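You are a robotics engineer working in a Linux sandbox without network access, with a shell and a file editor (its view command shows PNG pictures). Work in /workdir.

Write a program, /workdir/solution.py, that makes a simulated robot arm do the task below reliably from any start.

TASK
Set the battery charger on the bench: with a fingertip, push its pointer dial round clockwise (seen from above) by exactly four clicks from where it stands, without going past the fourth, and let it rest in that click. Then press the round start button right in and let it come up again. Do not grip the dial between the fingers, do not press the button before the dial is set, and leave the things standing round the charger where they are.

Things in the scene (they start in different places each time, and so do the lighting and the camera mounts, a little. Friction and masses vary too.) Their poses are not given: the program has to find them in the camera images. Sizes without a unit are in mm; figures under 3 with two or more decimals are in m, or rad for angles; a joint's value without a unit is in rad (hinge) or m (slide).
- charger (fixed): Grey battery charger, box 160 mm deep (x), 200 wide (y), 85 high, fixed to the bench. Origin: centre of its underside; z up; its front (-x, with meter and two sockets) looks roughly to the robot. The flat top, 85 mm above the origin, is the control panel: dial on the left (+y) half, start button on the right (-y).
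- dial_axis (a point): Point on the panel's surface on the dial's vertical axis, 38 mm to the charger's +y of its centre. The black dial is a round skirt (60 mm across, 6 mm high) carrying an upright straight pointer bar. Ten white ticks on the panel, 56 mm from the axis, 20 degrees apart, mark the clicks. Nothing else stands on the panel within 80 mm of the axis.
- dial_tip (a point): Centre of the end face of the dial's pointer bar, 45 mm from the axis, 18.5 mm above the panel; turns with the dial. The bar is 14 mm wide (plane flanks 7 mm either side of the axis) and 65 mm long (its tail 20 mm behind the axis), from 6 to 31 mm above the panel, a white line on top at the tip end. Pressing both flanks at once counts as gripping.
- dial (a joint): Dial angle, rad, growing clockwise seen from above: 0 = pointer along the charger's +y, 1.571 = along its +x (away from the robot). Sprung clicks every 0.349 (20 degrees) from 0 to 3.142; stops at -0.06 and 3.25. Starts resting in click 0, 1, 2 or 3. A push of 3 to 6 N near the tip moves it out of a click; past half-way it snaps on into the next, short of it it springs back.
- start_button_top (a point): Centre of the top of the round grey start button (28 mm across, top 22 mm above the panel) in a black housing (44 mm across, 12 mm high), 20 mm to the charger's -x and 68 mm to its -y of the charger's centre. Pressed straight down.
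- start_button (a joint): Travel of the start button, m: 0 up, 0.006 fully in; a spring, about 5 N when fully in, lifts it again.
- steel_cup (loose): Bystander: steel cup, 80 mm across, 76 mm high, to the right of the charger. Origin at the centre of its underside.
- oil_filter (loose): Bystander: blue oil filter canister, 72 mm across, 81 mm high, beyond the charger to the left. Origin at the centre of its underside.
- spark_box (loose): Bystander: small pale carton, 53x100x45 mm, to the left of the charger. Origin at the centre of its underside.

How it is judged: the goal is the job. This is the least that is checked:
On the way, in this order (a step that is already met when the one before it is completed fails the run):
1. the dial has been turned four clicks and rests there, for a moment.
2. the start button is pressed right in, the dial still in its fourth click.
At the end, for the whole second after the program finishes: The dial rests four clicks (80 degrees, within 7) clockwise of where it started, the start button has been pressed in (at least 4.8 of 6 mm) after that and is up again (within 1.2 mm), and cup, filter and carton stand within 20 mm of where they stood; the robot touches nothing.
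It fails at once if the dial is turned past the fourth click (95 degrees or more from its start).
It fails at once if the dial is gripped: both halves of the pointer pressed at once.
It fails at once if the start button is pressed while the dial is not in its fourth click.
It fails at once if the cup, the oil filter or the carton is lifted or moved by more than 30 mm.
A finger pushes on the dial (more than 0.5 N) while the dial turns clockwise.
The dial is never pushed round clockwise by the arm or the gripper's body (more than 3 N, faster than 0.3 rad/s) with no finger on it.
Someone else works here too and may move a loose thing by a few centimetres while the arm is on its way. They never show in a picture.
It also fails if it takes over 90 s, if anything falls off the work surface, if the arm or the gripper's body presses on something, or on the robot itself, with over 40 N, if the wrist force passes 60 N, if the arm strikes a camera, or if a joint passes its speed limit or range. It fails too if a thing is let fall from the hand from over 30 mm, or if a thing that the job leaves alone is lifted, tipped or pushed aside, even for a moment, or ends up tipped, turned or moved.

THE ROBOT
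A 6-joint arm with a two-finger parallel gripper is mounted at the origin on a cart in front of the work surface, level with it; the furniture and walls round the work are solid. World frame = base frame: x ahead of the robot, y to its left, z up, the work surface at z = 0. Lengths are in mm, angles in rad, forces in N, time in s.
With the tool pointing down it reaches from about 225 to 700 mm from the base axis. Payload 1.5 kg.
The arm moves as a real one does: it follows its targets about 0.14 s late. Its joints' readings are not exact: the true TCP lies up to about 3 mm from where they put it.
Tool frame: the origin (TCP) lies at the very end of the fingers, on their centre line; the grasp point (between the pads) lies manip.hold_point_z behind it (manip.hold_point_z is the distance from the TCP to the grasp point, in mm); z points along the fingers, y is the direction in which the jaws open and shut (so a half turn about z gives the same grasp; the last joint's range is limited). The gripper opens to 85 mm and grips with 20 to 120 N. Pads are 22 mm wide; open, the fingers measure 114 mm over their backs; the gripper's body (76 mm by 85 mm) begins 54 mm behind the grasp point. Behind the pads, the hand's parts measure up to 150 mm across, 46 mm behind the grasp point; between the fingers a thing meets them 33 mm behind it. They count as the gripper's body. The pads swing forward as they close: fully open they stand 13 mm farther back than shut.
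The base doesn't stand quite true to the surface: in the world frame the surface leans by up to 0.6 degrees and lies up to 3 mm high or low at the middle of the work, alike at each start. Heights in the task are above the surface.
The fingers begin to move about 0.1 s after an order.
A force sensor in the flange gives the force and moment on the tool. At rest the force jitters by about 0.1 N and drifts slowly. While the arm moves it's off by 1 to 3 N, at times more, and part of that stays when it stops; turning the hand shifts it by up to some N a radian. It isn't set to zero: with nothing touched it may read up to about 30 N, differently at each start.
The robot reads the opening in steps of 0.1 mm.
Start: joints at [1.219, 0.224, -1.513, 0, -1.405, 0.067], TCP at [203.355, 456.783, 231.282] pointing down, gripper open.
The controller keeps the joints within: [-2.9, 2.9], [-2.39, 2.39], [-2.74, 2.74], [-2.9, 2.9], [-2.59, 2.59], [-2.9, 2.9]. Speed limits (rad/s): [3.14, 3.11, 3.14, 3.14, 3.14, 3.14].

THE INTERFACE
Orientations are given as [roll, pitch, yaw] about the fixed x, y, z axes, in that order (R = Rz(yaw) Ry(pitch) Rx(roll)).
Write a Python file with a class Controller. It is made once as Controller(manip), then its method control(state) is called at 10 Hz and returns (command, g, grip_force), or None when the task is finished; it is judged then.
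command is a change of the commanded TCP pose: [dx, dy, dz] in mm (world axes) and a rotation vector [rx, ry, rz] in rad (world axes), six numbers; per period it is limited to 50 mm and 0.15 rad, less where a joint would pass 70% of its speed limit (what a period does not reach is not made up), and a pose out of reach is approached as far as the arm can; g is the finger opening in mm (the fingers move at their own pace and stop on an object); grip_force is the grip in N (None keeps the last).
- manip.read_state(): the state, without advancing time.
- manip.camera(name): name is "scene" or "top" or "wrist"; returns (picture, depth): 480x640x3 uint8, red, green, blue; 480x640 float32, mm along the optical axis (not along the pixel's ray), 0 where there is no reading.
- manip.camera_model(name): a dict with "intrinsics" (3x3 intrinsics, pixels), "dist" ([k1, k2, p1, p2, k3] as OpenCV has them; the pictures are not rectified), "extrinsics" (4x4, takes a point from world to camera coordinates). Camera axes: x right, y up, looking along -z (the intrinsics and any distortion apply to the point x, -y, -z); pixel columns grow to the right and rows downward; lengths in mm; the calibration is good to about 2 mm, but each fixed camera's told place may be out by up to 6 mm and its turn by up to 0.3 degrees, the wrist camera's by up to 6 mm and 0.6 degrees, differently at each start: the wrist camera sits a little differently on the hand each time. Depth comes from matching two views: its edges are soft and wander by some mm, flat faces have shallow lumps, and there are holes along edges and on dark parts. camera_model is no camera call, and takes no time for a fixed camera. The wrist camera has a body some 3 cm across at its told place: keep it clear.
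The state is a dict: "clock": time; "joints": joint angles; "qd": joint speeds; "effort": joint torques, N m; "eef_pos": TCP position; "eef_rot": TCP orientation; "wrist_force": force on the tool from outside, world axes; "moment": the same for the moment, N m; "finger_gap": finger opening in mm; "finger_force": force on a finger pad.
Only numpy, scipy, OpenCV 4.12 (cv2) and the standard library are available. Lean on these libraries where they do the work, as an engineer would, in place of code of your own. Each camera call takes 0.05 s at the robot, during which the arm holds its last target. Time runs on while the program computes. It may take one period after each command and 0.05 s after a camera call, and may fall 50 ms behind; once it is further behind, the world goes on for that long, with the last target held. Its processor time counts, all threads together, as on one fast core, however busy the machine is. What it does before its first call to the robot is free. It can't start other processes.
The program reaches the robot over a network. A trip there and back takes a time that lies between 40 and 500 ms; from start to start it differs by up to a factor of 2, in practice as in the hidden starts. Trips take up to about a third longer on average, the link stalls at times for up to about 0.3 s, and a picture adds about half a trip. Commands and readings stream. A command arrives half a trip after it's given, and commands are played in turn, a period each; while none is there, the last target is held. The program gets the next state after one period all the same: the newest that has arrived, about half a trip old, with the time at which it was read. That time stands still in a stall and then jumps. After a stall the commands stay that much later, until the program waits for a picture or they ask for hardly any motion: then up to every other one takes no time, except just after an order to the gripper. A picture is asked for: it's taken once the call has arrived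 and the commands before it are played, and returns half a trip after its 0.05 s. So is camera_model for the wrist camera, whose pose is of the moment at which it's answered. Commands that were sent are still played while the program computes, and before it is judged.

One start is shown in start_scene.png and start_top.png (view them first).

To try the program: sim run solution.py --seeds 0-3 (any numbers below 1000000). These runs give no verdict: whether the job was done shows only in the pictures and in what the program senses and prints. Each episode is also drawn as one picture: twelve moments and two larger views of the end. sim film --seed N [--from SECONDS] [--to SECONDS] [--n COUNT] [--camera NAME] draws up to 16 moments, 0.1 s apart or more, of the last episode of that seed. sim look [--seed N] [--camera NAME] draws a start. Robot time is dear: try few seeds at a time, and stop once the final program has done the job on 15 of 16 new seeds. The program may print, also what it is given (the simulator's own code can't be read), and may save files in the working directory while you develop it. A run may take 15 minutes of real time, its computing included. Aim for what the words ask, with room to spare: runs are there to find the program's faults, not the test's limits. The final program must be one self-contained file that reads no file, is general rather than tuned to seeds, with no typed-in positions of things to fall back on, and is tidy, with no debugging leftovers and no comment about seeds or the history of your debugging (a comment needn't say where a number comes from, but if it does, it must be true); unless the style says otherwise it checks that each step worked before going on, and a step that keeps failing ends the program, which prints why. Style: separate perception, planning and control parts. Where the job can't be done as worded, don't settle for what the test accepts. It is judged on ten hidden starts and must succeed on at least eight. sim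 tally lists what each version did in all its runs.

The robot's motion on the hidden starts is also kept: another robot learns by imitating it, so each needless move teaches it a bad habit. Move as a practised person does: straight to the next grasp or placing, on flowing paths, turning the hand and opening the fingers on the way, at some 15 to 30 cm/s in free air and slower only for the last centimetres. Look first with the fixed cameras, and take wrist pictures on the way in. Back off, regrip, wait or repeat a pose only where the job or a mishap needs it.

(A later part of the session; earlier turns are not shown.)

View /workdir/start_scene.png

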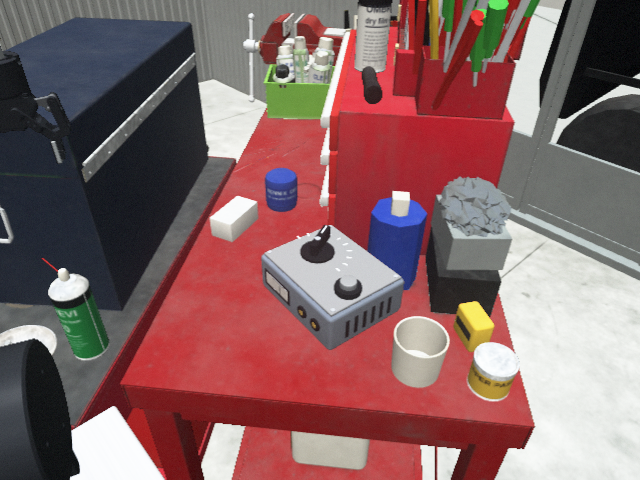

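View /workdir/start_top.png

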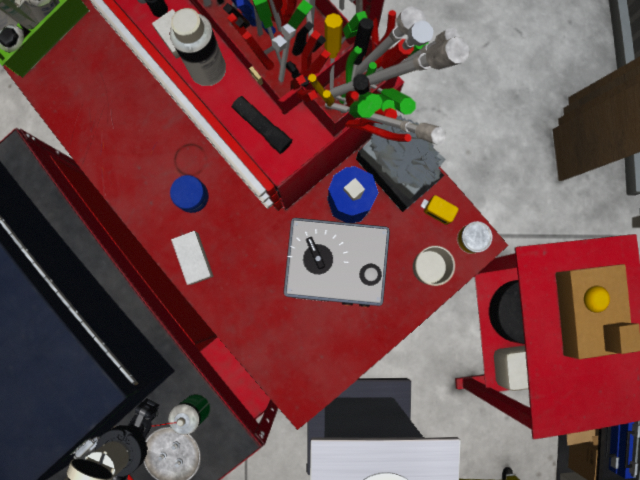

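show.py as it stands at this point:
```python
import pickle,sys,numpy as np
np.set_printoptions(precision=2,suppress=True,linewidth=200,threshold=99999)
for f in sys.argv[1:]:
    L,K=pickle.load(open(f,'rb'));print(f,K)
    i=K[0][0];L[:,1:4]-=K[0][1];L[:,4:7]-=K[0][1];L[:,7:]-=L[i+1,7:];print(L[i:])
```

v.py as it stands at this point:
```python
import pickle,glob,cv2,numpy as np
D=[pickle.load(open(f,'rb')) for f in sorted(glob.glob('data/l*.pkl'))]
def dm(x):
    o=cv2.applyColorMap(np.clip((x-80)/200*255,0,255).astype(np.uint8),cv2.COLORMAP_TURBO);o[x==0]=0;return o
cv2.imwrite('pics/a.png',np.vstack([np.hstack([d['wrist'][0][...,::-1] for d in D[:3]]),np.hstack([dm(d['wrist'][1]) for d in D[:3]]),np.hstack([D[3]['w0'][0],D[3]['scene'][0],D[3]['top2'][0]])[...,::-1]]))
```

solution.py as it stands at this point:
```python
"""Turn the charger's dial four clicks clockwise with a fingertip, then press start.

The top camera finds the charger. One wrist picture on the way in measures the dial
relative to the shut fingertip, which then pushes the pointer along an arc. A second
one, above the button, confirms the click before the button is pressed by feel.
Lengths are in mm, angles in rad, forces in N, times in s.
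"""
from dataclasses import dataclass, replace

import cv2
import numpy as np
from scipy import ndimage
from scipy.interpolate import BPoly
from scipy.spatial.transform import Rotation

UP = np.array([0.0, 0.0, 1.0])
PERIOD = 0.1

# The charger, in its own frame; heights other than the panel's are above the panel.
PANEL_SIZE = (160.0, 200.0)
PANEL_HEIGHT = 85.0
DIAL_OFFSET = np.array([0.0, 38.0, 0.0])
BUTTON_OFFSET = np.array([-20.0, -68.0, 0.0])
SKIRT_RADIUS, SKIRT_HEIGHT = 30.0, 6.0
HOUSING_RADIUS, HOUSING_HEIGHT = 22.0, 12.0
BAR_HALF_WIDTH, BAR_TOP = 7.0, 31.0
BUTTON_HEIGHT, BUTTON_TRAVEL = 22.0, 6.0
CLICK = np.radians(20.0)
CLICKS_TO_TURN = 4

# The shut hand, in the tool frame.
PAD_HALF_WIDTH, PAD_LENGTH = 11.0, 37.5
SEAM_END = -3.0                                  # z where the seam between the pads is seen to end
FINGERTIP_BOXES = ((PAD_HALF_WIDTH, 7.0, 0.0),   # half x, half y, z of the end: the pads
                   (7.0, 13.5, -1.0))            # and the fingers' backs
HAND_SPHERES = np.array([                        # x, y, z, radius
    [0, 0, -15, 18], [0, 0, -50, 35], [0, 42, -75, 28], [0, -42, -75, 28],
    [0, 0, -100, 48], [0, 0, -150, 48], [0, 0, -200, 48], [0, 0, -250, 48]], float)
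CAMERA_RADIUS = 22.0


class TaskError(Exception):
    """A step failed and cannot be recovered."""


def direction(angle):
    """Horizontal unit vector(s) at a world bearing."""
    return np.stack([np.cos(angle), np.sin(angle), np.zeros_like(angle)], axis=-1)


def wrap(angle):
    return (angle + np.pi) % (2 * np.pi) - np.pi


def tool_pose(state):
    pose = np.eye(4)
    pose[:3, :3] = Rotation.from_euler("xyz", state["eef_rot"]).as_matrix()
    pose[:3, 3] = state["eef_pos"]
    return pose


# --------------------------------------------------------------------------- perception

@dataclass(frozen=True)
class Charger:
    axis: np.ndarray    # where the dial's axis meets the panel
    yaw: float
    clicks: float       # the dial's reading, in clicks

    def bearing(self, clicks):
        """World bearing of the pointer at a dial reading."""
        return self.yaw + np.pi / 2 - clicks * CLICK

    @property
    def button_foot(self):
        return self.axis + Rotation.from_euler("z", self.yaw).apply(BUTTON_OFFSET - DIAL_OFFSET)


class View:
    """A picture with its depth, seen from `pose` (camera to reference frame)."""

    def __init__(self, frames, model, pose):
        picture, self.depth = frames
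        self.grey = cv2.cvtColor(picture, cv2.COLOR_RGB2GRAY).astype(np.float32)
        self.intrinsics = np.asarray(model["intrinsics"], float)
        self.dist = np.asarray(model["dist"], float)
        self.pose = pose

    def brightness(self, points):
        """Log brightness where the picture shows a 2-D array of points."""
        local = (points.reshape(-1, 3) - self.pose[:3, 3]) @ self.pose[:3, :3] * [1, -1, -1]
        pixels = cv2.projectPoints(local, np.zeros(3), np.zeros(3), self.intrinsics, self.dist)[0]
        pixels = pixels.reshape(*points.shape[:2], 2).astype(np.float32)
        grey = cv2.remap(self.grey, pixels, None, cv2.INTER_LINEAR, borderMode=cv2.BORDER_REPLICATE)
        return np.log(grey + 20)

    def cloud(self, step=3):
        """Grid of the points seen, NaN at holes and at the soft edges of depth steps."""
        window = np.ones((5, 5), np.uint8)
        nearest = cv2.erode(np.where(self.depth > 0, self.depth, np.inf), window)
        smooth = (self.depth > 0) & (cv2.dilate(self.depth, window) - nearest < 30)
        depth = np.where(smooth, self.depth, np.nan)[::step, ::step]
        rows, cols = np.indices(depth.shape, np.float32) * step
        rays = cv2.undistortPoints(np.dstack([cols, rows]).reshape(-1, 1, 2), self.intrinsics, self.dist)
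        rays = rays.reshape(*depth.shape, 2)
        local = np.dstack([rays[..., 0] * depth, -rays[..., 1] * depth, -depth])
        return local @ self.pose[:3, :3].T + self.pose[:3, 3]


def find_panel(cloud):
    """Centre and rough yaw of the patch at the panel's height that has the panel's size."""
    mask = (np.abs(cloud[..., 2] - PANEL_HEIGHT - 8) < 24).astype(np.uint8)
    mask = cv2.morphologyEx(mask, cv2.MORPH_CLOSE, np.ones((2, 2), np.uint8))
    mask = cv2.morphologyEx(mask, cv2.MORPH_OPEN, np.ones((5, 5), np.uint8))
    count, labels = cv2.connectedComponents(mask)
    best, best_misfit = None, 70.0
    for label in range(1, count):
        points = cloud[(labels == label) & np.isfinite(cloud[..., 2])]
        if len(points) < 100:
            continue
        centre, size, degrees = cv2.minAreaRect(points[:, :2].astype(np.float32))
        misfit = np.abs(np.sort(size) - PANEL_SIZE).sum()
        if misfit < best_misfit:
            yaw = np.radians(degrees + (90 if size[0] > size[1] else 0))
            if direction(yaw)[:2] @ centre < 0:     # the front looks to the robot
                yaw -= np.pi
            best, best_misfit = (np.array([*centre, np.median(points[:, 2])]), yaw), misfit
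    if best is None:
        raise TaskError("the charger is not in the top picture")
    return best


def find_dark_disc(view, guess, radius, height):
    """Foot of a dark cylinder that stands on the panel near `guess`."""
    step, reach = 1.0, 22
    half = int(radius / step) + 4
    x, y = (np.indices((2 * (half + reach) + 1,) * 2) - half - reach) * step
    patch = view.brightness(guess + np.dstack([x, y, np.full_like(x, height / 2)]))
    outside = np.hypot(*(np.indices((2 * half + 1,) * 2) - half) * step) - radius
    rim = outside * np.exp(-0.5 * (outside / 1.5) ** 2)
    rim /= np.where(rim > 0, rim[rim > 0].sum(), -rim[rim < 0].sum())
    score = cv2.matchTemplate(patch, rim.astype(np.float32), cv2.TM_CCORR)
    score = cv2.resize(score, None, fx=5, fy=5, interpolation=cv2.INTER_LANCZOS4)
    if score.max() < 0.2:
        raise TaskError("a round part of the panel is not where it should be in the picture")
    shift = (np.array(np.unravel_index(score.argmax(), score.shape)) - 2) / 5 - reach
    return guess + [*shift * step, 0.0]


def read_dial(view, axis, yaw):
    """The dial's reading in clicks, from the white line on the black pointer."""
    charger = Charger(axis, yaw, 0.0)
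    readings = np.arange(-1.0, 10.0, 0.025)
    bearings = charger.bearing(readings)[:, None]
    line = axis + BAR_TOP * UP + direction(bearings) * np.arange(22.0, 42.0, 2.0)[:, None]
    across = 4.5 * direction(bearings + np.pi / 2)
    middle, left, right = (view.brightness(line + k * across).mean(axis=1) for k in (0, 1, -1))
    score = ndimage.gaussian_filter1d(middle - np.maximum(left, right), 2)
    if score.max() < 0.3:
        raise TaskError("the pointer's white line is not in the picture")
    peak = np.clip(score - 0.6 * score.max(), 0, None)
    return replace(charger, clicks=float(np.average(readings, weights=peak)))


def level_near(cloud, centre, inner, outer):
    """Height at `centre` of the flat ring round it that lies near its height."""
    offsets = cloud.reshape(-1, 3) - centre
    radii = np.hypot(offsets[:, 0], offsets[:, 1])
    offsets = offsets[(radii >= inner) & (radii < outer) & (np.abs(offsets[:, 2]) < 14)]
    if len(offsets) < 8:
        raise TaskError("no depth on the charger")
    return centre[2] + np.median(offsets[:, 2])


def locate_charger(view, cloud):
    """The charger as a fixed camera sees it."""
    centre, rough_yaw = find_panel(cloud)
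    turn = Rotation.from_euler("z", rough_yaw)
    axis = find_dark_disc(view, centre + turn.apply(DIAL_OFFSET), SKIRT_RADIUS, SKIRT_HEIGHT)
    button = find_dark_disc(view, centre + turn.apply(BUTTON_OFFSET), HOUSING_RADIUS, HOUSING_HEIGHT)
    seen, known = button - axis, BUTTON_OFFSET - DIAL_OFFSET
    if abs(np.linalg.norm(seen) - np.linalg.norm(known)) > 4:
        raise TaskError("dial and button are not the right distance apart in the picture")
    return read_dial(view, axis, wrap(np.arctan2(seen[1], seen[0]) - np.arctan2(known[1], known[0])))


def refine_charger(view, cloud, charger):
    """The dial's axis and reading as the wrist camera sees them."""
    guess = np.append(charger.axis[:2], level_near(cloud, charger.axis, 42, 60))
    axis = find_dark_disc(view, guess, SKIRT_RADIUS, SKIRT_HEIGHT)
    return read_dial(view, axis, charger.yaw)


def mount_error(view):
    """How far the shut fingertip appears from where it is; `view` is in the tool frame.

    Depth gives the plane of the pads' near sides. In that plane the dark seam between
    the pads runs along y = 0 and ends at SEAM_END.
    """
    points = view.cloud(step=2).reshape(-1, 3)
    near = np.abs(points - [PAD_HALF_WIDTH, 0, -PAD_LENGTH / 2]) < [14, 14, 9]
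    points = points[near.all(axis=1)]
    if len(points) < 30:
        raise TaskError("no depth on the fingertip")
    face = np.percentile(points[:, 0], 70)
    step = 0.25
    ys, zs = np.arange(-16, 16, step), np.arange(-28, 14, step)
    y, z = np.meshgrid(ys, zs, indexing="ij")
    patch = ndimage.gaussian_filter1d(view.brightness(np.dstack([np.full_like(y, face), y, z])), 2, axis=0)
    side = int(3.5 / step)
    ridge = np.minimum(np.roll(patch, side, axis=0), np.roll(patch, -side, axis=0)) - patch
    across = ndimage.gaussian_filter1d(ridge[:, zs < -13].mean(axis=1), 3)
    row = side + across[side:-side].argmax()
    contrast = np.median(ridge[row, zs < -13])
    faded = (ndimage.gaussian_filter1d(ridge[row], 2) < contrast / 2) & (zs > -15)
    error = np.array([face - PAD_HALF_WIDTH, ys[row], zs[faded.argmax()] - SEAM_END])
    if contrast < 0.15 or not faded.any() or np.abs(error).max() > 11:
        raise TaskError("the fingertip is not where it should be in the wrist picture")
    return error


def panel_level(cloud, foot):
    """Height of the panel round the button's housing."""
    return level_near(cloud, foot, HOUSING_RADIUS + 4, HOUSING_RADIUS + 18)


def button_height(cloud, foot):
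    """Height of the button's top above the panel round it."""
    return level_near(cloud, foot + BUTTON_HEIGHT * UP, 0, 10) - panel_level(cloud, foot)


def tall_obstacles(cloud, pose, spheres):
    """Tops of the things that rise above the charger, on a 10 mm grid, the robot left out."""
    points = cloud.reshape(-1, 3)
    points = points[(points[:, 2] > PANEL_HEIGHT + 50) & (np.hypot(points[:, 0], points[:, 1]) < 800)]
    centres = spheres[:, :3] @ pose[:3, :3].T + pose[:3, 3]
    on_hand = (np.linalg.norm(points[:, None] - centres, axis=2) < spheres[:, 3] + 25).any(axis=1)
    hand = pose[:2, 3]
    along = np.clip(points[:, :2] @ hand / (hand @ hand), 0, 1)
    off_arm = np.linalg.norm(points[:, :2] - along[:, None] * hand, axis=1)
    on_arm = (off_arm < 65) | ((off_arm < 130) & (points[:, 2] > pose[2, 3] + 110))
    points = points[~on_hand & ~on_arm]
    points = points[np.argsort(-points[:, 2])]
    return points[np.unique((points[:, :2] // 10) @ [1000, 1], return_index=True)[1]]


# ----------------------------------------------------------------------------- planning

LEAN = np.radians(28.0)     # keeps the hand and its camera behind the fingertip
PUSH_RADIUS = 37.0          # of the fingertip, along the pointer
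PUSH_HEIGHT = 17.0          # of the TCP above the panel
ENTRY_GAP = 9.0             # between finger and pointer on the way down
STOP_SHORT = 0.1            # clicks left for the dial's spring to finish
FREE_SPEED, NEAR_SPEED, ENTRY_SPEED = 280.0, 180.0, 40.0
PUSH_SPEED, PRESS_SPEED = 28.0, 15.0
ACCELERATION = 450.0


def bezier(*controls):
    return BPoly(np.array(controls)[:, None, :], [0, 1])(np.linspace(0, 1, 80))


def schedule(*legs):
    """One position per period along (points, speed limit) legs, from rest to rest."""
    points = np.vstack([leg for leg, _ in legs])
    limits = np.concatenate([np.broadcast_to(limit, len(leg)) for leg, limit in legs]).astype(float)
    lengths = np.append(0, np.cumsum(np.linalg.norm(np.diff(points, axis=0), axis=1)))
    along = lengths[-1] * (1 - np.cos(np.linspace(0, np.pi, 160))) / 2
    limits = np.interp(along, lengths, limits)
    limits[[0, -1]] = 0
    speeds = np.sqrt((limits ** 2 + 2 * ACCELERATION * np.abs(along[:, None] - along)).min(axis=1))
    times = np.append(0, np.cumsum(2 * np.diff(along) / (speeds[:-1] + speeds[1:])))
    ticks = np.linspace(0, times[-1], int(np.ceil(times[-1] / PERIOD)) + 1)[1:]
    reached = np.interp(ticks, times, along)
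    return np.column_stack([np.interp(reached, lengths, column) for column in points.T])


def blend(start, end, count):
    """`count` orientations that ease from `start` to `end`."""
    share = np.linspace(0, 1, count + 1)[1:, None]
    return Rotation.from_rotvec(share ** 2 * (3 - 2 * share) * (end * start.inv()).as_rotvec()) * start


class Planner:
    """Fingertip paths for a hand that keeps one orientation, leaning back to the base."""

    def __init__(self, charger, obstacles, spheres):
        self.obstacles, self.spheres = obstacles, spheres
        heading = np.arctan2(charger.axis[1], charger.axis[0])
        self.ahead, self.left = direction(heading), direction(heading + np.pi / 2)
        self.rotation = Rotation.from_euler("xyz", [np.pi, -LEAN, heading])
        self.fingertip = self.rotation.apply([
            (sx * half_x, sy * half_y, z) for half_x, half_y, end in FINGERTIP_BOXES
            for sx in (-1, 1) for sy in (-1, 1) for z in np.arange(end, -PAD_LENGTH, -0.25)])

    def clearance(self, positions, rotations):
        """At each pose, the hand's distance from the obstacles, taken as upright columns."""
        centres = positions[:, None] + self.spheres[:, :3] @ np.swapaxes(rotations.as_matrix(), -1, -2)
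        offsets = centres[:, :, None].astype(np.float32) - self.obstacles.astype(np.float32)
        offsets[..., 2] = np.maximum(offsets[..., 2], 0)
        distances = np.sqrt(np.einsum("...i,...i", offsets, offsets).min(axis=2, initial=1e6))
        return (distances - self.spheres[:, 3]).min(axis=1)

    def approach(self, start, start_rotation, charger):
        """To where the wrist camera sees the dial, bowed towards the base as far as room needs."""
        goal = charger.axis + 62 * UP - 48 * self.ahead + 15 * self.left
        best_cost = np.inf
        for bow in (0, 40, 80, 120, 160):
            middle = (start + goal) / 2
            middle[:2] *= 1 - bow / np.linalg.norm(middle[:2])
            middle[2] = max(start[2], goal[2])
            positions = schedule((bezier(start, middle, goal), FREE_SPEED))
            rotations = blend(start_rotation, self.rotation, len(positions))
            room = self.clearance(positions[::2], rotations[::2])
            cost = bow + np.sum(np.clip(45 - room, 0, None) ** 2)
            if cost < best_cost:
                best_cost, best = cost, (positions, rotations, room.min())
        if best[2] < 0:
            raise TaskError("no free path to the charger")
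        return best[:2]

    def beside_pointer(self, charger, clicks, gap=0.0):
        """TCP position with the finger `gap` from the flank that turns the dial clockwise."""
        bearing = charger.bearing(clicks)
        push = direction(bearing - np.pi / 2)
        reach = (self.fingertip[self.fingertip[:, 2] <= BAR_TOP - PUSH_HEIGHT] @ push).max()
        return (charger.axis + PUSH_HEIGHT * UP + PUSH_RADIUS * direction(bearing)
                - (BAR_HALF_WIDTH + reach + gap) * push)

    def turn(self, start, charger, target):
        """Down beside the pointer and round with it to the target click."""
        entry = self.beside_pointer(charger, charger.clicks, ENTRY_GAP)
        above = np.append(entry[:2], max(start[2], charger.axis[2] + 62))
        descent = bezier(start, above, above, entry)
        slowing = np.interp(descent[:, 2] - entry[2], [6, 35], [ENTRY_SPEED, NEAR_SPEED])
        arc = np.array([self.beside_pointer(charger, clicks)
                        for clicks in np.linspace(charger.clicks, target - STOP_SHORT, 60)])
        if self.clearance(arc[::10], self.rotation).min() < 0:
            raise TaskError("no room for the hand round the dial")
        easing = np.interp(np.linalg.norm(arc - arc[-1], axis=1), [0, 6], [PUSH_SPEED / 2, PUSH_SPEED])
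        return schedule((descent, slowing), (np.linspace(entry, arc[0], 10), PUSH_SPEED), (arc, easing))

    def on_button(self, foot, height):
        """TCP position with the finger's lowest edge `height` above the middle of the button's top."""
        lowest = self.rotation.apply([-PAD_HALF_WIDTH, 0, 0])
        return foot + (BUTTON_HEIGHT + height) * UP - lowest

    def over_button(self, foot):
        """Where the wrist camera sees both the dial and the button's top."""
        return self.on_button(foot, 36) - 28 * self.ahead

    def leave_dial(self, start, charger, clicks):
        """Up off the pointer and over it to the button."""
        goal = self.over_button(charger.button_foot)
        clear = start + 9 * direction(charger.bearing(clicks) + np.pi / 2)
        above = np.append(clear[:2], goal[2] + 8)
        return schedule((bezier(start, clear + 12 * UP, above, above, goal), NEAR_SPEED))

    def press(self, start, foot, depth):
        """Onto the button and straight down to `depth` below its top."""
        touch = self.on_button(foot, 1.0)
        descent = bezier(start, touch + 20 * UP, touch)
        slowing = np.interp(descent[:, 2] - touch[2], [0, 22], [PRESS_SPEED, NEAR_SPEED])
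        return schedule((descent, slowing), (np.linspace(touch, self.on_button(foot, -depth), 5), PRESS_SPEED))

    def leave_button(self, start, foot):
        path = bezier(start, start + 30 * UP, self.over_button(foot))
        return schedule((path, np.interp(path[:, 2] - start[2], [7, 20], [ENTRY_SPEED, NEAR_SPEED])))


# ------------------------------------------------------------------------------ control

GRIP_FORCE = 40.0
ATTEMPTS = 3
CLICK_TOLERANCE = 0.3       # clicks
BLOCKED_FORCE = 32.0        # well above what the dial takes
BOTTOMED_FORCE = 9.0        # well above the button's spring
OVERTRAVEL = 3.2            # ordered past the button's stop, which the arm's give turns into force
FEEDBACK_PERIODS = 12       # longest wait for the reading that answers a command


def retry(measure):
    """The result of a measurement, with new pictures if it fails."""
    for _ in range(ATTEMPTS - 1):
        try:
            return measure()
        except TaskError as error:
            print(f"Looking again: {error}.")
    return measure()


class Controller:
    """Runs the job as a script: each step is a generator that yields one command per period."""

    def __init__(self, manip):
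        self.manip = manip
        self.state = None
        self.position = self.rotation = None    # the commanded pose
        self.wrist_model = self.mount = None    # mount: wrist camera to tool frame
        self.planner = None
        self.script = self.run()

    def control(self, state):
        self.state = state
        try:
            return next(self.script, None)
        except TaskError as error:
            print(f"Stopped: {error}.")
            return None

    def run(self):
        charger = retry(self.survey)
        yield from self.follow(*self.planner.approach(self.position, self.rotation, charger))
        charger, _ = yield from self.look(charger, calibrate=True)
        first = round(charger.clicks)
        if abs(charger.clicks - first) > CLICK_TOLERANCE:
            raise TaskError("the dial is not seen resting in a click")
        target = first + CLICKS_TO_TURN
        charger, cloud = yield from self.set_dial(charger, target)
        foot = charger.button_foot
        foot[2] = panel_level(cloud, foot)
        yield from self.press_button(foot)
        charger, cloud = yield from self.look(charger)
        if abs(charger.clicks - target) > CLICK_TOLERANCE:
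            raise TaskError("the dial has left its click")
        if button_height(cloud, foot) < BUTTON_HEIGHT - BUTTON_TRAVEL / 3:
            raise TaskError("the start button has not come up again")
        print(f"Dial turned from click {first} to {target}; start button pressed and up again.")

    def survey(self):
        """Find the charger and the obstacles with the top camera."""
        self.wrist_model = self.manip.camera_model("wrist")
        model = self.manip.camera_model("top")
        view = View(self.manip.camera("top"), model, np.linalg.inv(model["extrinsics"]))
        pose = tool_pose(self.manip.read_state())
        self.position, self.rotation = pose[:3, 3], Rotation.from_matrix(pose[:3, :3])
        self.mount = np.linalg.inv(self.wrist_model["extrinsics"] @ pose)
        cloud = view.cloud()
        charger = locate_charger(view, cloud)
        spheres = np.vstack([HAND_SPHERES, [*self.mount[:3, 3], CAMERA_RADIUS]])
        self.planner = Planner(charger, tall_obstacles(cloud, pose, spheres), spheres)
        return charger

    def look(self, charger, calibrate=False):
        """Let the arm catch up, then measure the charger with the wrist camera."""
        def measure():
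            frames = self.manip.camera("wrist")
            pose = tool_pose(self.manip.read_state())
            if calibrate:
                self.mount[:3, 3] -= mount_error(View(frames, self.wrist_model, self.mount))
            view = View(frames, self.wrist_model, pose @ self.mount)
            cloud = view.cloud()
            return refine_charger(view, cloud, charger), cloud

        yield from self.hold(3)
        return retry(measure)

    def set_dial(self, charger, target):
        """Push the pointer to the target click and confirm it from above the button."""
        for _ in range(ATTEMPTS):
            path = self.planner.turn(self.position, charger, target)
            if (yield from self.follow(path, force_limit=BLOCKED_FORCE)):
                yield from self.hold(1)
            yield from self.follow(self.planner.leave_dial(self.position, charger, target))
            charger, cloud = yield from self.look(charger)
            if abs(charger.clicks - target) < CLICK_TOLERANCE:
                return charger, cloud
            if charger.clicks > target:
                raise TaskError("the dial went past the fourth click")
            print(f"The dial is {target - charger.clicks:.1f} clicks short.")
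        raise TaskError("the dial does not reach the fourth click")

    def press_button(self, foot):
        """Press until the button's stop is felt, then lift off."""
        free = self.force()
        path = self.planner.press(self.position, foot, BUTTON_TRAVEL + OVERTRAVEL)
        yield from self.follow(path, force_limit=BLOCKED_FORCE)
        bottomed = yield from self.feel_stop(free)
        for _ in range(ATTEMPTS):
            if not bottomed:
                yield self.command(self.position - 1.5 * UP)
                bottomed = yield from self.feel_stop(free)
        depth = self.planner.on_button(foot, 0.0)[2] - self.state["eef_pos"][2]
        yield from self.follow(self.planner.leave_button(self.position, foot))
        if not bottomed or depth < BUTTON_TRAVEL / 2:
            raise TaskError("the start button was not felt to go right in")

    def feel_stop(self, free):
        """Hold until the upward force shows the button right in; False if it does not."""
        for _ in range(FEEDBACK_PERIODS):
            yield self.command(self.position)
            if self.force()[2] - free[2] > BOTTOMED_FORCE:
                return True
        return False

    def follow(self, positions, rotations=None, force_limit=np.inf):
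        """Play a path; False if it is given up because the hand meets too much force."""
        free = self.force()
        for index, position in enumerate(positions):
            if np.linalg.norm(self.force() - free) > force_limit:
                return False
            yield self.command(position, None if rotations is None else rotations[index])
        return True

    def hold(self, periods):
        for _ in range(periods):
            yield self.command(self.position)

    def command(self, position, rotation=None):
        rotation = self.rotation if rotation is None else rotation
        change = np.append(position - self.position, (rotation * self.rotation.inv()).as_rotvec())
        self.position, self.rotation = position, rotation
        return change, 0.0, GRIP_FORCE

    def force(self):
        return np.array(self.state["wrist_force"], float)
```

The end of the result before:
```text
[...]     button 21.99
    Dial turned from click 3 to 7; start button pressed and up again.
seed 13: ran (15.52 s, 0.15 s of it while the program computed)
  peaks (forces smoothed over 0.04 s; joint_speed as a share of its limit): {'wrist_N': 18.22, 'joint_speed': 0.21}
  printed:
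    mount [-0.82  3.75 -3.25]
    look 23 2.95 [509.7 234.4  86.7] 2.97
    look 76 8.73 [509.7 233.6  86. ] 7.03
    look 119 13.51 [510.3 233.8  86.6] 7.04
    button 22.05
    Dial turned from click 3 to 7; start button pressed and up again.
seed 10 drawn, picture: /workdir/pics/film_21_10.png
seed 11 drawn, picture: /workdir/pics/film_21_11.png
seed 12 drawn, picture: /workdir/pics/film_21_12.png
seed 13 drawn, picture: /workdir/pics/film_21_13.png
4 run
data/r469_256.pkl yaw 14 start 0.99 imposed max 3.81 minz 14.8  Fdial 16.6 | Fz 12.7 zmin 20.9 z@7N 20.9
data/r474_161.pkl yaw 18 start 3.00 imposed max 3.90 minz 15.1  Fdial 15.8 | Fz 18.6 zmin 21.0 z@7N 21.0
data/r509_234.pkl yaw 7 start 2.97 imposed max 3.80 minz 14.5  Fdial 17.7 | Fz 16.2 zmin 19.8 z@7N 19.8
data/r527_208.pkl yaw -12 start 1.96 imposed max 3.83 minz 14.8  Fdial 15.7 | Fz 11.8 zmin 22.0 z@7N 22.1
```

```bash
cd /workdir; python3 show.py data/r509_234.pkl | tail -40; python3 show.py data/r527_208.pkl | tail -24
```

```text
 [   9.65    1.89 -104.73   34.09  -22.76 -115.03   63.59    0.08    0.11   -0.59]
 [   9.73    2.5  -104.47   29.73  -23.   -115.09   61.03   -1.09    0.01    0.6 ]
 [   9.85    2.56 -104.44   27.61  -14.8  -113.44   55.79   -0.47    0.39    0.37]
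 [   9.95    2.56 -104.44   26.13   -6.65 -110.61   48.09   -0.39   -0.05    0.  ]
 [  10.04    2.56 -104.44   24.65   -2.2  -108.4    40.26   -0.54    0.37   -0.21]
 [  10.15    2.56 -104.44   23.17    0.6  -106.37   33.14    0.64   -0.04   -0.9 ]
 [  10.24    2.56 -104.44   21.68    1.85 -105.3    30.      0.29    0.34   -0.24]
 [  10.33    2.56 -104.44   20.2     2.83 -104.6    28.77   -0.87   -0.1    -0.68]
 [  10.44    2.56 -104.44   18.72    3.65 -104.1    27.94   -0.43    0.03   -0.17]
 [  10.54    2.56 -104.44   17.49    4.29 -103.82   27.07   -0.79   -0.24    0.14]
 [  10.62    2.56 -104.44   17.49    4.78 -103.64   26.25    0.02   -0.54   -0.25]
 [  10.74    2.56 -104.44   17.49    5.01 -103.58   24.62    0.48    0.54    1.25]
 [  10.82    2.56 -104.44   17.49    4.94 -103.61   23.18    2.11    1.4     2.14]
 [  10.88    2.56 -104.44   17.49    4.89 -103.63   22.23    2.91    1.7     2.77]
 [  11.03    2.56 -104.44   17.49    4.54 -103.74   20.13    4.35    1.98    3.86]
 [  11.14    2.56 -104.44   17.49    4.11 -103.86   19.42    5.34    1.87    4.48]
 [  11.25    2.56 -104.44   17.49    4.1  -103.86   19.41    5.34    1.84    5.13]
 [  11.33    2.56 -104.44   17.49    4.11 -103.86   19.41    5.46    1.95    4.96]
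 [  11.45    2.56 -104.44   17.49    4.1  -103.86   19.41    5.35    1.82    5.01]
 [  11.55    2.56 -104.44   17.49    4.1  -103.86   19.41    5.14    1.78    5.05]
 [  11.62    2.56 -104.44   17.49    4.1  -103.86   19.41    5.26    1.86    5.18]
 [  11.73    2.56 -104.44   17.49    4.11 -103.86   19.41    5.5     1.86    4.89]
 [  11.85    2.56 -104.44   15.99    4.11 -103.86   19.41    5.24    1.79    5.04]
 [  11.95    2.56 -104.44   15.99    4.11 -103.86   19.41    5.46    1.77    5.02]
 [  12.05    2.56 -104.44   15.99    4.11 -103.86   19.41    5.35    1.64    5.15]
 [  12.15    2.56 -104.44   15.99    4.11 -103.86   19.42    4.98    1.8     4.93]
 [  12.21    2.56 -104.44   15.99    4.18 -103.85   19.42    3.5     1.5     5.12]
 [  12.34    2.54 -104.45   17.81    4.43 -103.76   19.05   -2.26   -0.49   15.12]
 [  12.44    2.35 -104.54   21.41    4.44 -103.76   19.04   -3.06   -0.65   15.39]
 [  12.55    1.86 -104.76   25.58    4.45 -103.76   19.04   -3.32   -0.59   15.54]
 [  12.65    0.26 -105.5    32.85    4.45 -103.76   19.05   -3.14   -0.59   15.66]
 [  12.73   -3.96 -107.43   42.96    4.45 -103.76   19.04   -3.31   -0.57   15.45]
 [  12.84  -11.06 -110.69   52.77    4.45 -103.76   19.04   -3.23   -0.55   15.48]
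 [  12.94  -17.37 -113.58   58.67    3.65 -103.81   19.75    5.03    0.73    4.39]
 [  13.04  -21.48 -115.46   61.74    0.84 -103.98   22.31    3.24    0.14    2.71]
 [  13.15  -22.89 -116.11   62.69   -3.46 -104.97   30.01   -0.28   -0.48   -1.48]
 [  13.22  -22.89 -116.11   62.69   -5.2  -105.42   39.52   -0.06    0.23   -0.26]
 [  13.34  -22.89 -116.11   62.69  -11.08 -107.2    52.38   -0.28    0.64   -0.14]
 [  13.43  -22.89 -116.11   62.69  -16.56 -110.     58.16   -0.56   -0.42   -0.95]
 [  13.51  -22.89 -116.11   62.69  -19.85 -112.25   61.02   -0.81   -0.78   -0.42]]
 [   9.65  -32.31  -95.43   27.91  -45.71 -103.14   52.51    0.99    0.29    0.29]
 [   9.76  -32.31  -95.43   26.43  -38.78 -100.35   42.69   -0.19    0.65   -0.03]
 [   9.84  -32.31  -95.43   24.94  -35.82  -98.7    35.95   -0.45   -0.35    0.18]
 [   9.96  -32.31  -95.43   23.46  -33.69  -96.98   30.72   -0.37    0.14    0.42]
 [  10.06  -32.31  -95.43   21.98  -32.46  -95.99   29.1    -0.07    0.07    0.6 ]
 [  10.15  -32.31  -95.43   20.49  -31.66  -95.42   28.3     0.1     0.32    0.63]
 [  10.26  -32.31  -95.43   19.01  -30.91  -94.99   27.34    0.35    0.13    0.69]
 [  10.37  -32.31  -95.43   17.78  -30.39  -94.78   26.33   -1.54   -0.34    1.42]
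 [  10.46  -32.31  -95.43   17.78  -29.88  -94.61   25.52   -1.69   -0.04    2.62]
 [  10.55  -32.31  -95.43   17.78  -30.    -94.65   23.85    0.37    0.44    2.92]
 [  10.66  -32.31  -95.43   17.78  -30.09  -94.68   22.04    1.64    0.72    4.34]
 [  10.76  -32.34  -95.44   19.57  -30.06  -94.68   20.83    1.64    0.85    9.05]
 [  10.85  -32.53  -95.52   23.13  -29.98  -94.65   20.74   -0.74   -0.03   11.75]
 [  10.95  -33.01  -95.71   27.22  -29.97  -94.65   20.74   -1.04   -0.16   11.74]
 [  11.07  -34.61  -96.35   34.32  -29.97  -94.65   20.74   -0.93    0.04   11.7 ]
 [  11.16  -38.86  -98.05   44.17  -29.97  -94.65   20.74   -0.83   -0.14   11.9 ]
 [  11.25  -46.14 -100.96   53.67  -30.28  -94.68   21.02    5.41    0.26    4.79]
 [  11.36  -52.63 -103.56   59.25  -32.79  -94.87   22.91    3.64    0.46    3.48]
 [  11.46  -56.86 -105.25   62.11  -36.77  -95.6    28.05    0.37    0.47   -1.39]
 [  11.56  -58.31 -105.83   62.98  -39.81  -96.35   38.57   -0.47   -0.18   -1.24]
 [  11.66  -58.31 -105.83   62.98  -42.97  -96.9    51.54    0.35   -0.21   -0.24]
 [  11.74  -58.31 -105.83   62.98  -48.16  -98.43   57.97    1.65   -0.06   -0.54]
 [  11.86  -58.31 -105.83   62.98  -54.55 -101.77   62.18   -0.63    0.48    0.13]
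 [  11.96  -58.31 -105.83   62.98  -57.1  -103.73   63.53   -0.05   -0.03    0.26]]
```

```bash
cd /workdir; sed -i 's/OVERTRAVEL = 3.2/OVERTRAVEL = 4.2/' solution.py; sed -n '215,330p' solution.py; python3 -m pyflakes solution.py 2>/dev/null; sim run solution.py --seeds 100-107 | grep -v drawn
```

```text
    faded = (ndimage.gaussian_filter1d(ridge[row], 2) < contrast / 2) & (zs > -15)
    error = np.array([face - PAD_HALF_WIDTH, ys[row], zs[faded.argmax()] - SEAM_END])
    if contrast < 0.15 or not faded.any() or np.abs(error).max() > 11:
        raise TaskError("the fingertip is not where it should be in the wrist picture")
    return error


def panel_level(cloud, foot):
    """Height of the panel round the button's housing."""
    return level_near(cloud, foot, HOUSING_RADIUS + 4, HOUSING_RADIUS + 18)


def button_height(cloud, foot):
    """Height of the button's top above the panel round it."""
    return level_near(cloud, foot + BUTTON_HEIGHT * UP, 0, 10) - panel_level(cloud, foot)


def tall_obstacles(cloud, pose, spheres):
    """Tops of the things that rise above the charger, on a 10 mm grid, the robot left out."""
    points = cloud.reshape(-1, 3)
    points = points[(points[:, 2] > PANEL_HEIGHT + 50) & (np.hypot(points[:, 0], points[:, 1]) < 800)]
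    centres = spheres[:, :3] @ pose[:3, :3].T + pose[:3, 3]
    on_hand = (np.linalg.norm(points[:, None] - centres, axis=2) < spheres[:, 3] + 25).any(axis=1)
    hand = pose[:2, 3]
    along = np.clip(points[:, :2] @ hand / (hand @ hand), 0, 1)
    off_arm = np.linalg.norm(points[:, :2] - along[:, None] * hand, axis=1)
    on_arm = (off_arm < 65) | ((off_arm < 130) & (points[:, 2] > pose[2, 3] + 110))
    points = points[~on_hand & ~on_arm]
    points = points[np.argsort(-points[:, 2])]
    return points[np.unique((points[:, :2] // 10) @ [1000, 1], return_index=True)[1]]


# ----------------------------------------------------------------------------- planning

LEAN = np.radians(28.0)     # keeps the hand and its camera behind the fingertip
PUSH_RADIUS = 37.0          # of the fingertip, along the pointer
PUSH_HEIGHT = 17.0          # of the TCP above the panel
ENTRY_GAP = 9.0             # between finger and pointer on the way down
STOP_SHORT = 0.1            # clicks left for the dial's spring to finish
FREE_SPEED, NEAR_SPEED, ENTRY_SPEED = 280.0, 180.0, 40.0
PUSH_SPEED, PRESS_SPEED = 28.0, 15.0
ACCELERATION = 450.0


def bezier(*controls):
    return BPoly(np.array(controls)[:, None, :], [0, 1])(np.linspace(0, 1, 80))


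def schedule(*legs):
    """One position per period along (points, speed limit) legs, from rest to rest."""
    points = np.vstack([leg for leg, _ in legs])
    limits = np.concatenate([np.broadcast_to(limit, len(leg)) for leg, limit in legs]).astype(float)
    lengths = np.append(0, np.cumsum(np.linalg.norm(np.diff(points, axis=0), axis=1)))
    along = lengths[-1] * (1 - np.cos(np.linspace(0, np.pi, 160))) / 2
    limits = np.interp(along, lengths, limits)
    limits[[0, -1]] = 0
    speeds = np.sqrt((limits ** 2 + 2 * ACCELERATION * np.abs(along[:, None] - along)).min(axis=1))
    times = np.append(0, np.cumsum(2 * np.diff(along) / (speeds[:-1] + speeds[1:])))
    ticks = np.linspace(0, times[-1], int(np.ceil(times[-1] / PERIOD)) + 1)[1:]
    reached = np.interp(ticks, times, along)
    return np.column_stack([np.interp(reached, lengths, column) for column in points.T])


def blend(start, end, count):
    """`count` orientations that ease from `start` to `end`."""
    share = np.linspace(0, 1, count + 1)[1:, None]
    return Rotation.from_rotvec(share ** 2 * (3 - 2 * share) * (end * start.inv()).as_rotvec()) * start


class Planner:
    """Fingertip paths for a hand that keeps one orientation, leaning back to the base."""

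    def __init__(self, charger, obstacles, spheres):
        self.obstacles, self.spheres = obstacles, spheres
        heading = np.arctan2(charger.axis[1], charger.axis[0])
        self.ahead, self.left = direction(heading), direction(heading + np.pi / 2)
        self.rotation = Rotation.from_euler("xyz", [np.pi, -LEAN, heading])
        self.fingertip = self.rotation.apply([
            (sx * half_x, sy * half_y, z) for half_x, half_y, end in FINGERTIP_BOXES
            for sx in (-1, 1) for sy in (-1, 1) for z in np.arange(end, -PAD_LENGTH, -0.25)])

    def clearance(self, positions, rotations):
        """At each pose, the hand's distance from the obstacles, taken as upright columns."""
        centres = positions[:, None] + self.spheres[:, :3] @ np.swapaxes(rotations.as_matrix(), -1, -2)
        offsets = centres[:, :, None].astype(np.float32) - self.obstacles.astype(np.float32)
        offsets[..., 2] = np.maximum(offsets[..., 2], 0)
        distances = np.sqrt(np.einsum("...i,...i", offsets, offsets).min(axis=2, initial=1e6))
        return (distances - self.spheres[:, 3]).min(axis=1)

    def approach(self, start, start_rotation, charger):
        """To where the wrist camera sees the dial, bowed towards the base as far as room needs."""
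        goal = charger.axis + 62 * UP - 48 * self.ahead + 15 * self.left
        best_cost = np.inf
        for bow in (0, 40, 80, 120, 160):
            middle = (start + goal) / 2
            middle[:2] *= 1 - bow / np.linalg.norm(middle[:2])
            middle[2] = max(start[2], goal[2])
            positions = schedule((bezier(start, middle, goal), FREE_SPEED))
            rotations = blend(start_rotation, self.rotation, len(positions))
            room = self.clearance(positions[::2], rotations[::2])
            cost = bow + np.sum(np.clip(45 - room, 0, None) ** 2)
            if cost < best_cost:
                best_cost, best = cost, (positions, rotations, room.min())
        if best[2] < 0:
            raise TaskError("no free path to the charger")
        return best[:2]

    def beside_pointer(self, charger, clicks, gap=0.0):
        """TCP position with the finger `gap` from the flank that turns the dial clockwise."""
        bearing = charger.bearing(clicks)
        push = direction(bearing - np.pi / 2)
        reach = (self.fingertip[self.fingertip[:, 2] <= BAR_TOP - PUSH_HEIGHT] @ push).max()
        return (charger.axis + PUSH_HEIGHT * UP + PUSH_RADIUS * direction(bearing)
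                - (BAR_HALF_WIDTH + reach + gap) * push)

    def turn(self, start, charger, target):
seed 100: ran (14.59 s, 0.23 s of it while the program computed)
  peaks (forces smoothed over 0.04 s; joint_speed as a share of its limit): {'wrist_N': 19.42, 'joint_speed': 0.21}
  printed:
    Dial turned from click 1 to 5; start button pressed and up again.
seed 101: ran (13.69 s, 0.07 s of it while the program computed)
  peaks (forces smoothed over 0.04 s; joint_speed as a share of its limit): {'wrist_N': 18.61, 'joint_speed': 0.19}
  printed:
    Dial turned from click 1 to 5; start button pressed and up again.
seed 102: ran (13.73 s, 0.23 s of it while the program computed)
  peaks (forces smoothed over 0.04 s; joint_speed as a share of its limit): {'wrist_N': 15.99, 'joint_speed': 0.2}
  printed:
    Dial turned from click 2 to 6; start button pressed and up again.
seed 103: ran (13.47 s, 0.35 s of it while the program computed)
  peaks (forces smoothed over 0.04 s; joint_speed as a share of its limit): {'wrist_N': 24.86, 'joint_speed': 0.21}
  printed:
    Dial turned from click 3 to 7; start button pressed and up again.
seed 104: ran (13.37 s)
  peaks (forces smoothed over 0.04 s; joint_speed as a share of its limit): {'wrist_N': 23.82, 'joint_speed': 0.22}
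  printed:
    Dial turned from click 1 to 5; start button pressed and up again.
seed 105: ran (13.57 s, 0.06 s of it while the program computed)
  peaks (forces smoothed over 0.04 s; joint_speed as a share of its limit): {'wrist_N': 22.47, 'joint_speed': 0.22}
  printed:
    Dial turned from click 2 to 6; start button pressed and up again.
seed 106: ran (13.57 s, 0.12 s of it while the program computed)
  peaks (forces smoothed over 0.04 s; joint_speed as a share of its limit): {'wrist_N': 21.92, 'joint_speed': 0.2}
  printed:
    Dial turned from click 2 to 6; start button pressed and up again.
seed 107: ran (13.97 s)
  peaks (forces smoothed over 0.04 s; joint_speed as a share of its limit): {'wrist_N': 23.13, 'joint_speed': 0.22}
  printed:
    Dial turned from click 3 to 7; start button pressed and up again.
8 run
```

```bash
cd /workdir; sim run solution.py --seeds 108-115 | grep -v drawn; sim tally; python3 - <<'E'
import cv2,glob,numpy as np
T=[]
for s in range(100,116):
    im=cv2.imread(glob.glob(f'pics/film_*_{s}.png')[-1])
    a=cv2.resize(im[50:170,90:250],(240,180),interpolation=cv2.INTER_CUBIC);b=cv2.resize(im[50+450:170+450,990:1150],(240,180),interpolation=cv2.INTER_CUBIC)
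    w=cv2.resize(im[675:1000,40:520],(480,325));cv2.putText(w,str(s),(5,40),0,1,(0,255,255),2)
    T.append(np.vstack([np.hstack([a,b]),w]))
cv2.imwrite('pics/a.png',np.vstack([np.hstack(T[i:i+4]) for i in range(0,16,4)]))
E
```

View /workdir/pics/a.png

```text
seed 108: ran (14.24 s, 0.37 s of it while the program computed)
  peaks (forces smoothed over 0.04 s; joint_speed as a share of its limit): {'wrist_N': 20.5, 'joint_speed': 0.2}
  printed:
    Dial turned from click 1 to 5; start button pressed and up again.
seed 109: ran (13.72 s)
  peaks (forces smoothed over 0.04 s; joint_speed as a share of its limit): {'wrist_N': 24.29, 'joint_speed': 0.23}
  printed:
    Dial turned from click 2 to 6; start button pressed and up again.
seed 110: ran (13.76 s, 0.08 s of it while the program computed)
  peaks (forces smoothed over 0.04 s; joint_speed as a share of its limit): {'wrist_N': 20.96, 'joint_speed': 0.23}
  printed:
    Dial turned from click 3 to 7; start button pressed and up again.
seed 111: ran (14.27 s, 0.28 s of it while the program computed)
  peaks (forces smoothed over 0.04 s; joint_speed as a share of its limit): {'wrist_N': 16.49, 'joint_speed': 0.24}
  printed:
    Dial turned from click 3 to 7; start button pressed and up again.
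seed 112: ran (12.98 s)
  peaks (forces smoothed over 0.04 s; joint_speed as a share of its limit): {'wrist_N': 18.06, 'joint_speed': 0.2}
  printed:
    Dial turned from click 1 to 5; start button pressed and up again.
seed 113: ran (13.22 s)
  peaks (forces smoothed over 0.04 s; joint_speed as a share of its limit): {'wrist_N': 15.89, 'joint_speed': 0.22}
  printed:
    Dial turned from click 2 to 6; start button pressed and up again.
seed 114: ran (13.77 s, 0.06 s of it while the program computed)
  peaks (forces smoothed over 0.04 s; joint_speed as a share of its limit): {'wrist_N': 17.11, 'joint_speed': 0.24}
  printed:
    Dial turned from click 2 to 6; start button pressed and up again.
seed 115: ran (13.53 s, 0.07 s of it while the program computed)
  peaks (forces smoothed over 0.04 s; joint_speed as a share of its limit): {'wrist_N': 22.43, 'joint_speed': 0.21}
  printed:
    Dial turned from click 0 to 4; start button pressed and up again.
8 run
version 1, probe.py: 6 runs, on seeds 0-5; peak wrist force 0 N, highest fall 0 mm, largest shift of a thing to be left alone 0 mm
version 2, probe.py: 4 runs, on seeds 2-5; peak wrist force 1 N, highest fall 0 mm, largest shift of a thing to be left alone 0 mm
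version 3, dev.py: 2 runs, on seeds 3-4; peak wrist force 23 N, highest fall 0 mm, largest shift of a thing to be left alone 0 mm
version 4, dev.py: 4 runs, on seeds 5-8; peak wrist force 18 N, highest fall 0 mm, largest shift of a thing to be left alone 0 mm
version 5, dev2.py: 1 runs, on seeds 9; peak wrist force 21 N, highest fall 0 mm, largest shift of a thing to be left alone 0 mm
version 6, dev.py: 4 runs, on seeds 10-13; peak wrist force 20 N, highest fall 0 mm, largest shift of a thing to be left alone 0 mm
version 7, solution.py as it stands: 16 runs, on seeds 100-115; peak wrist force 25 N, highest fall 0 mm, largest shift of a thing to be left alone 0 mm
```

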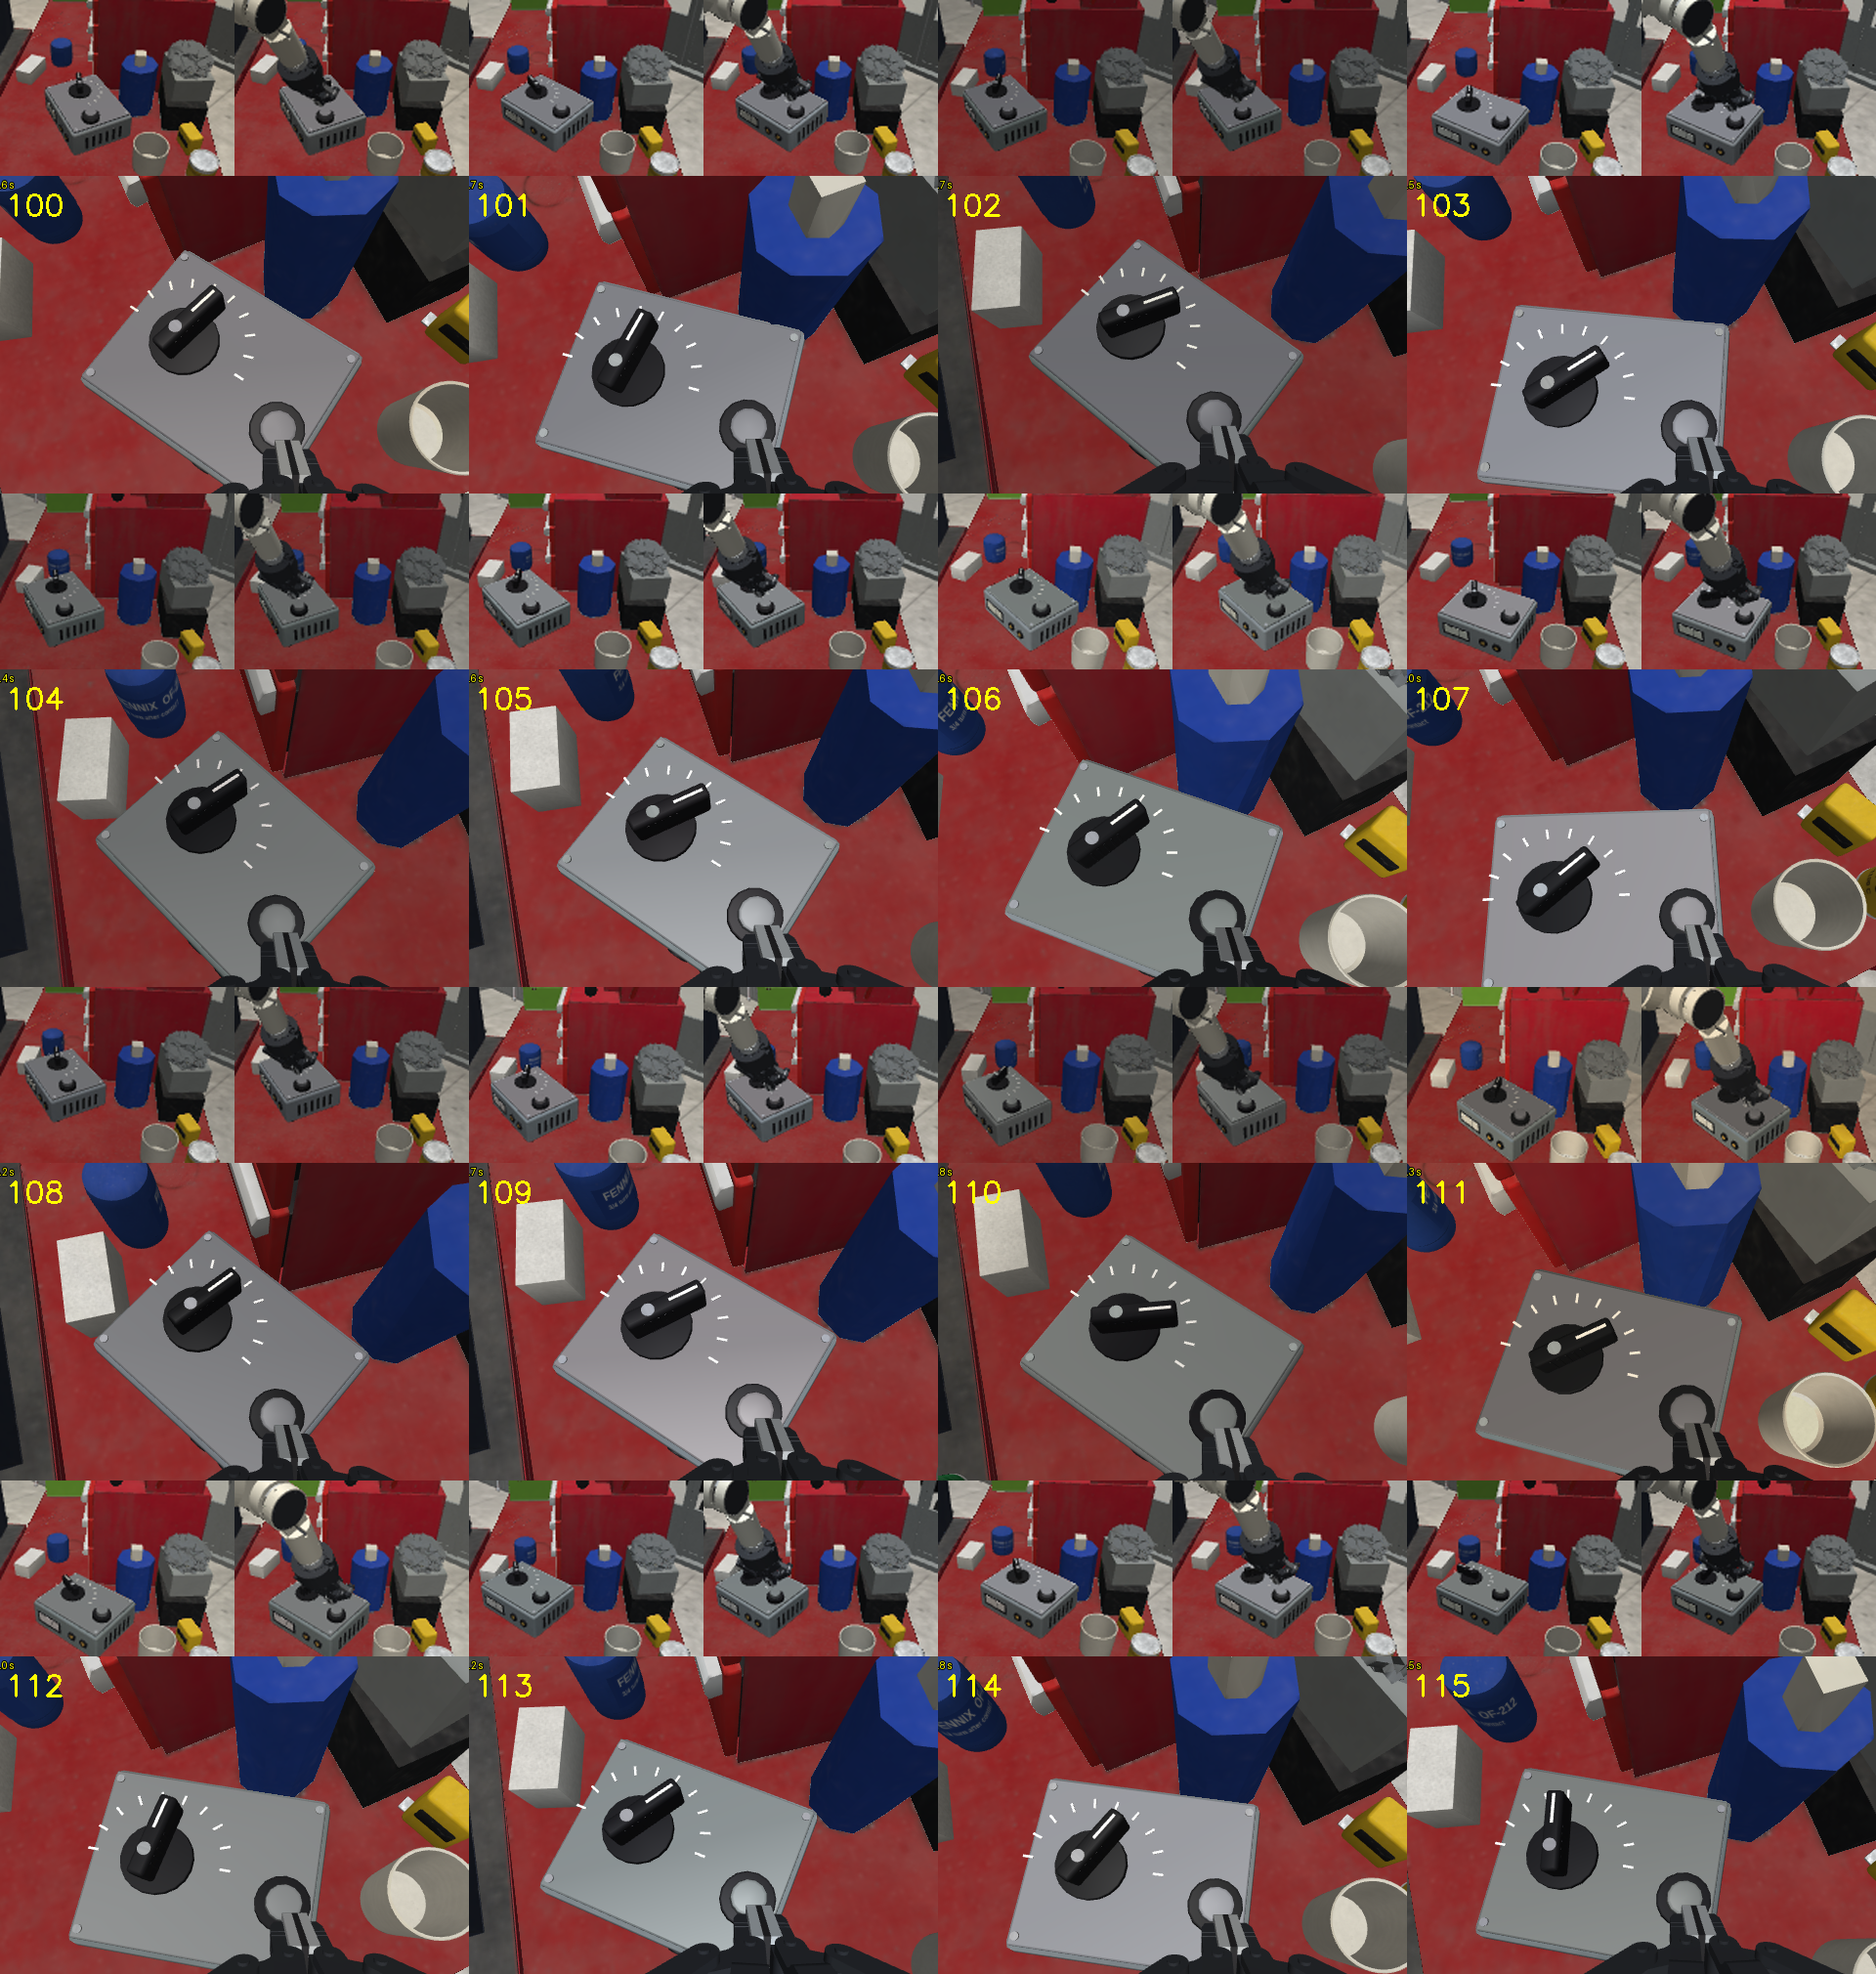

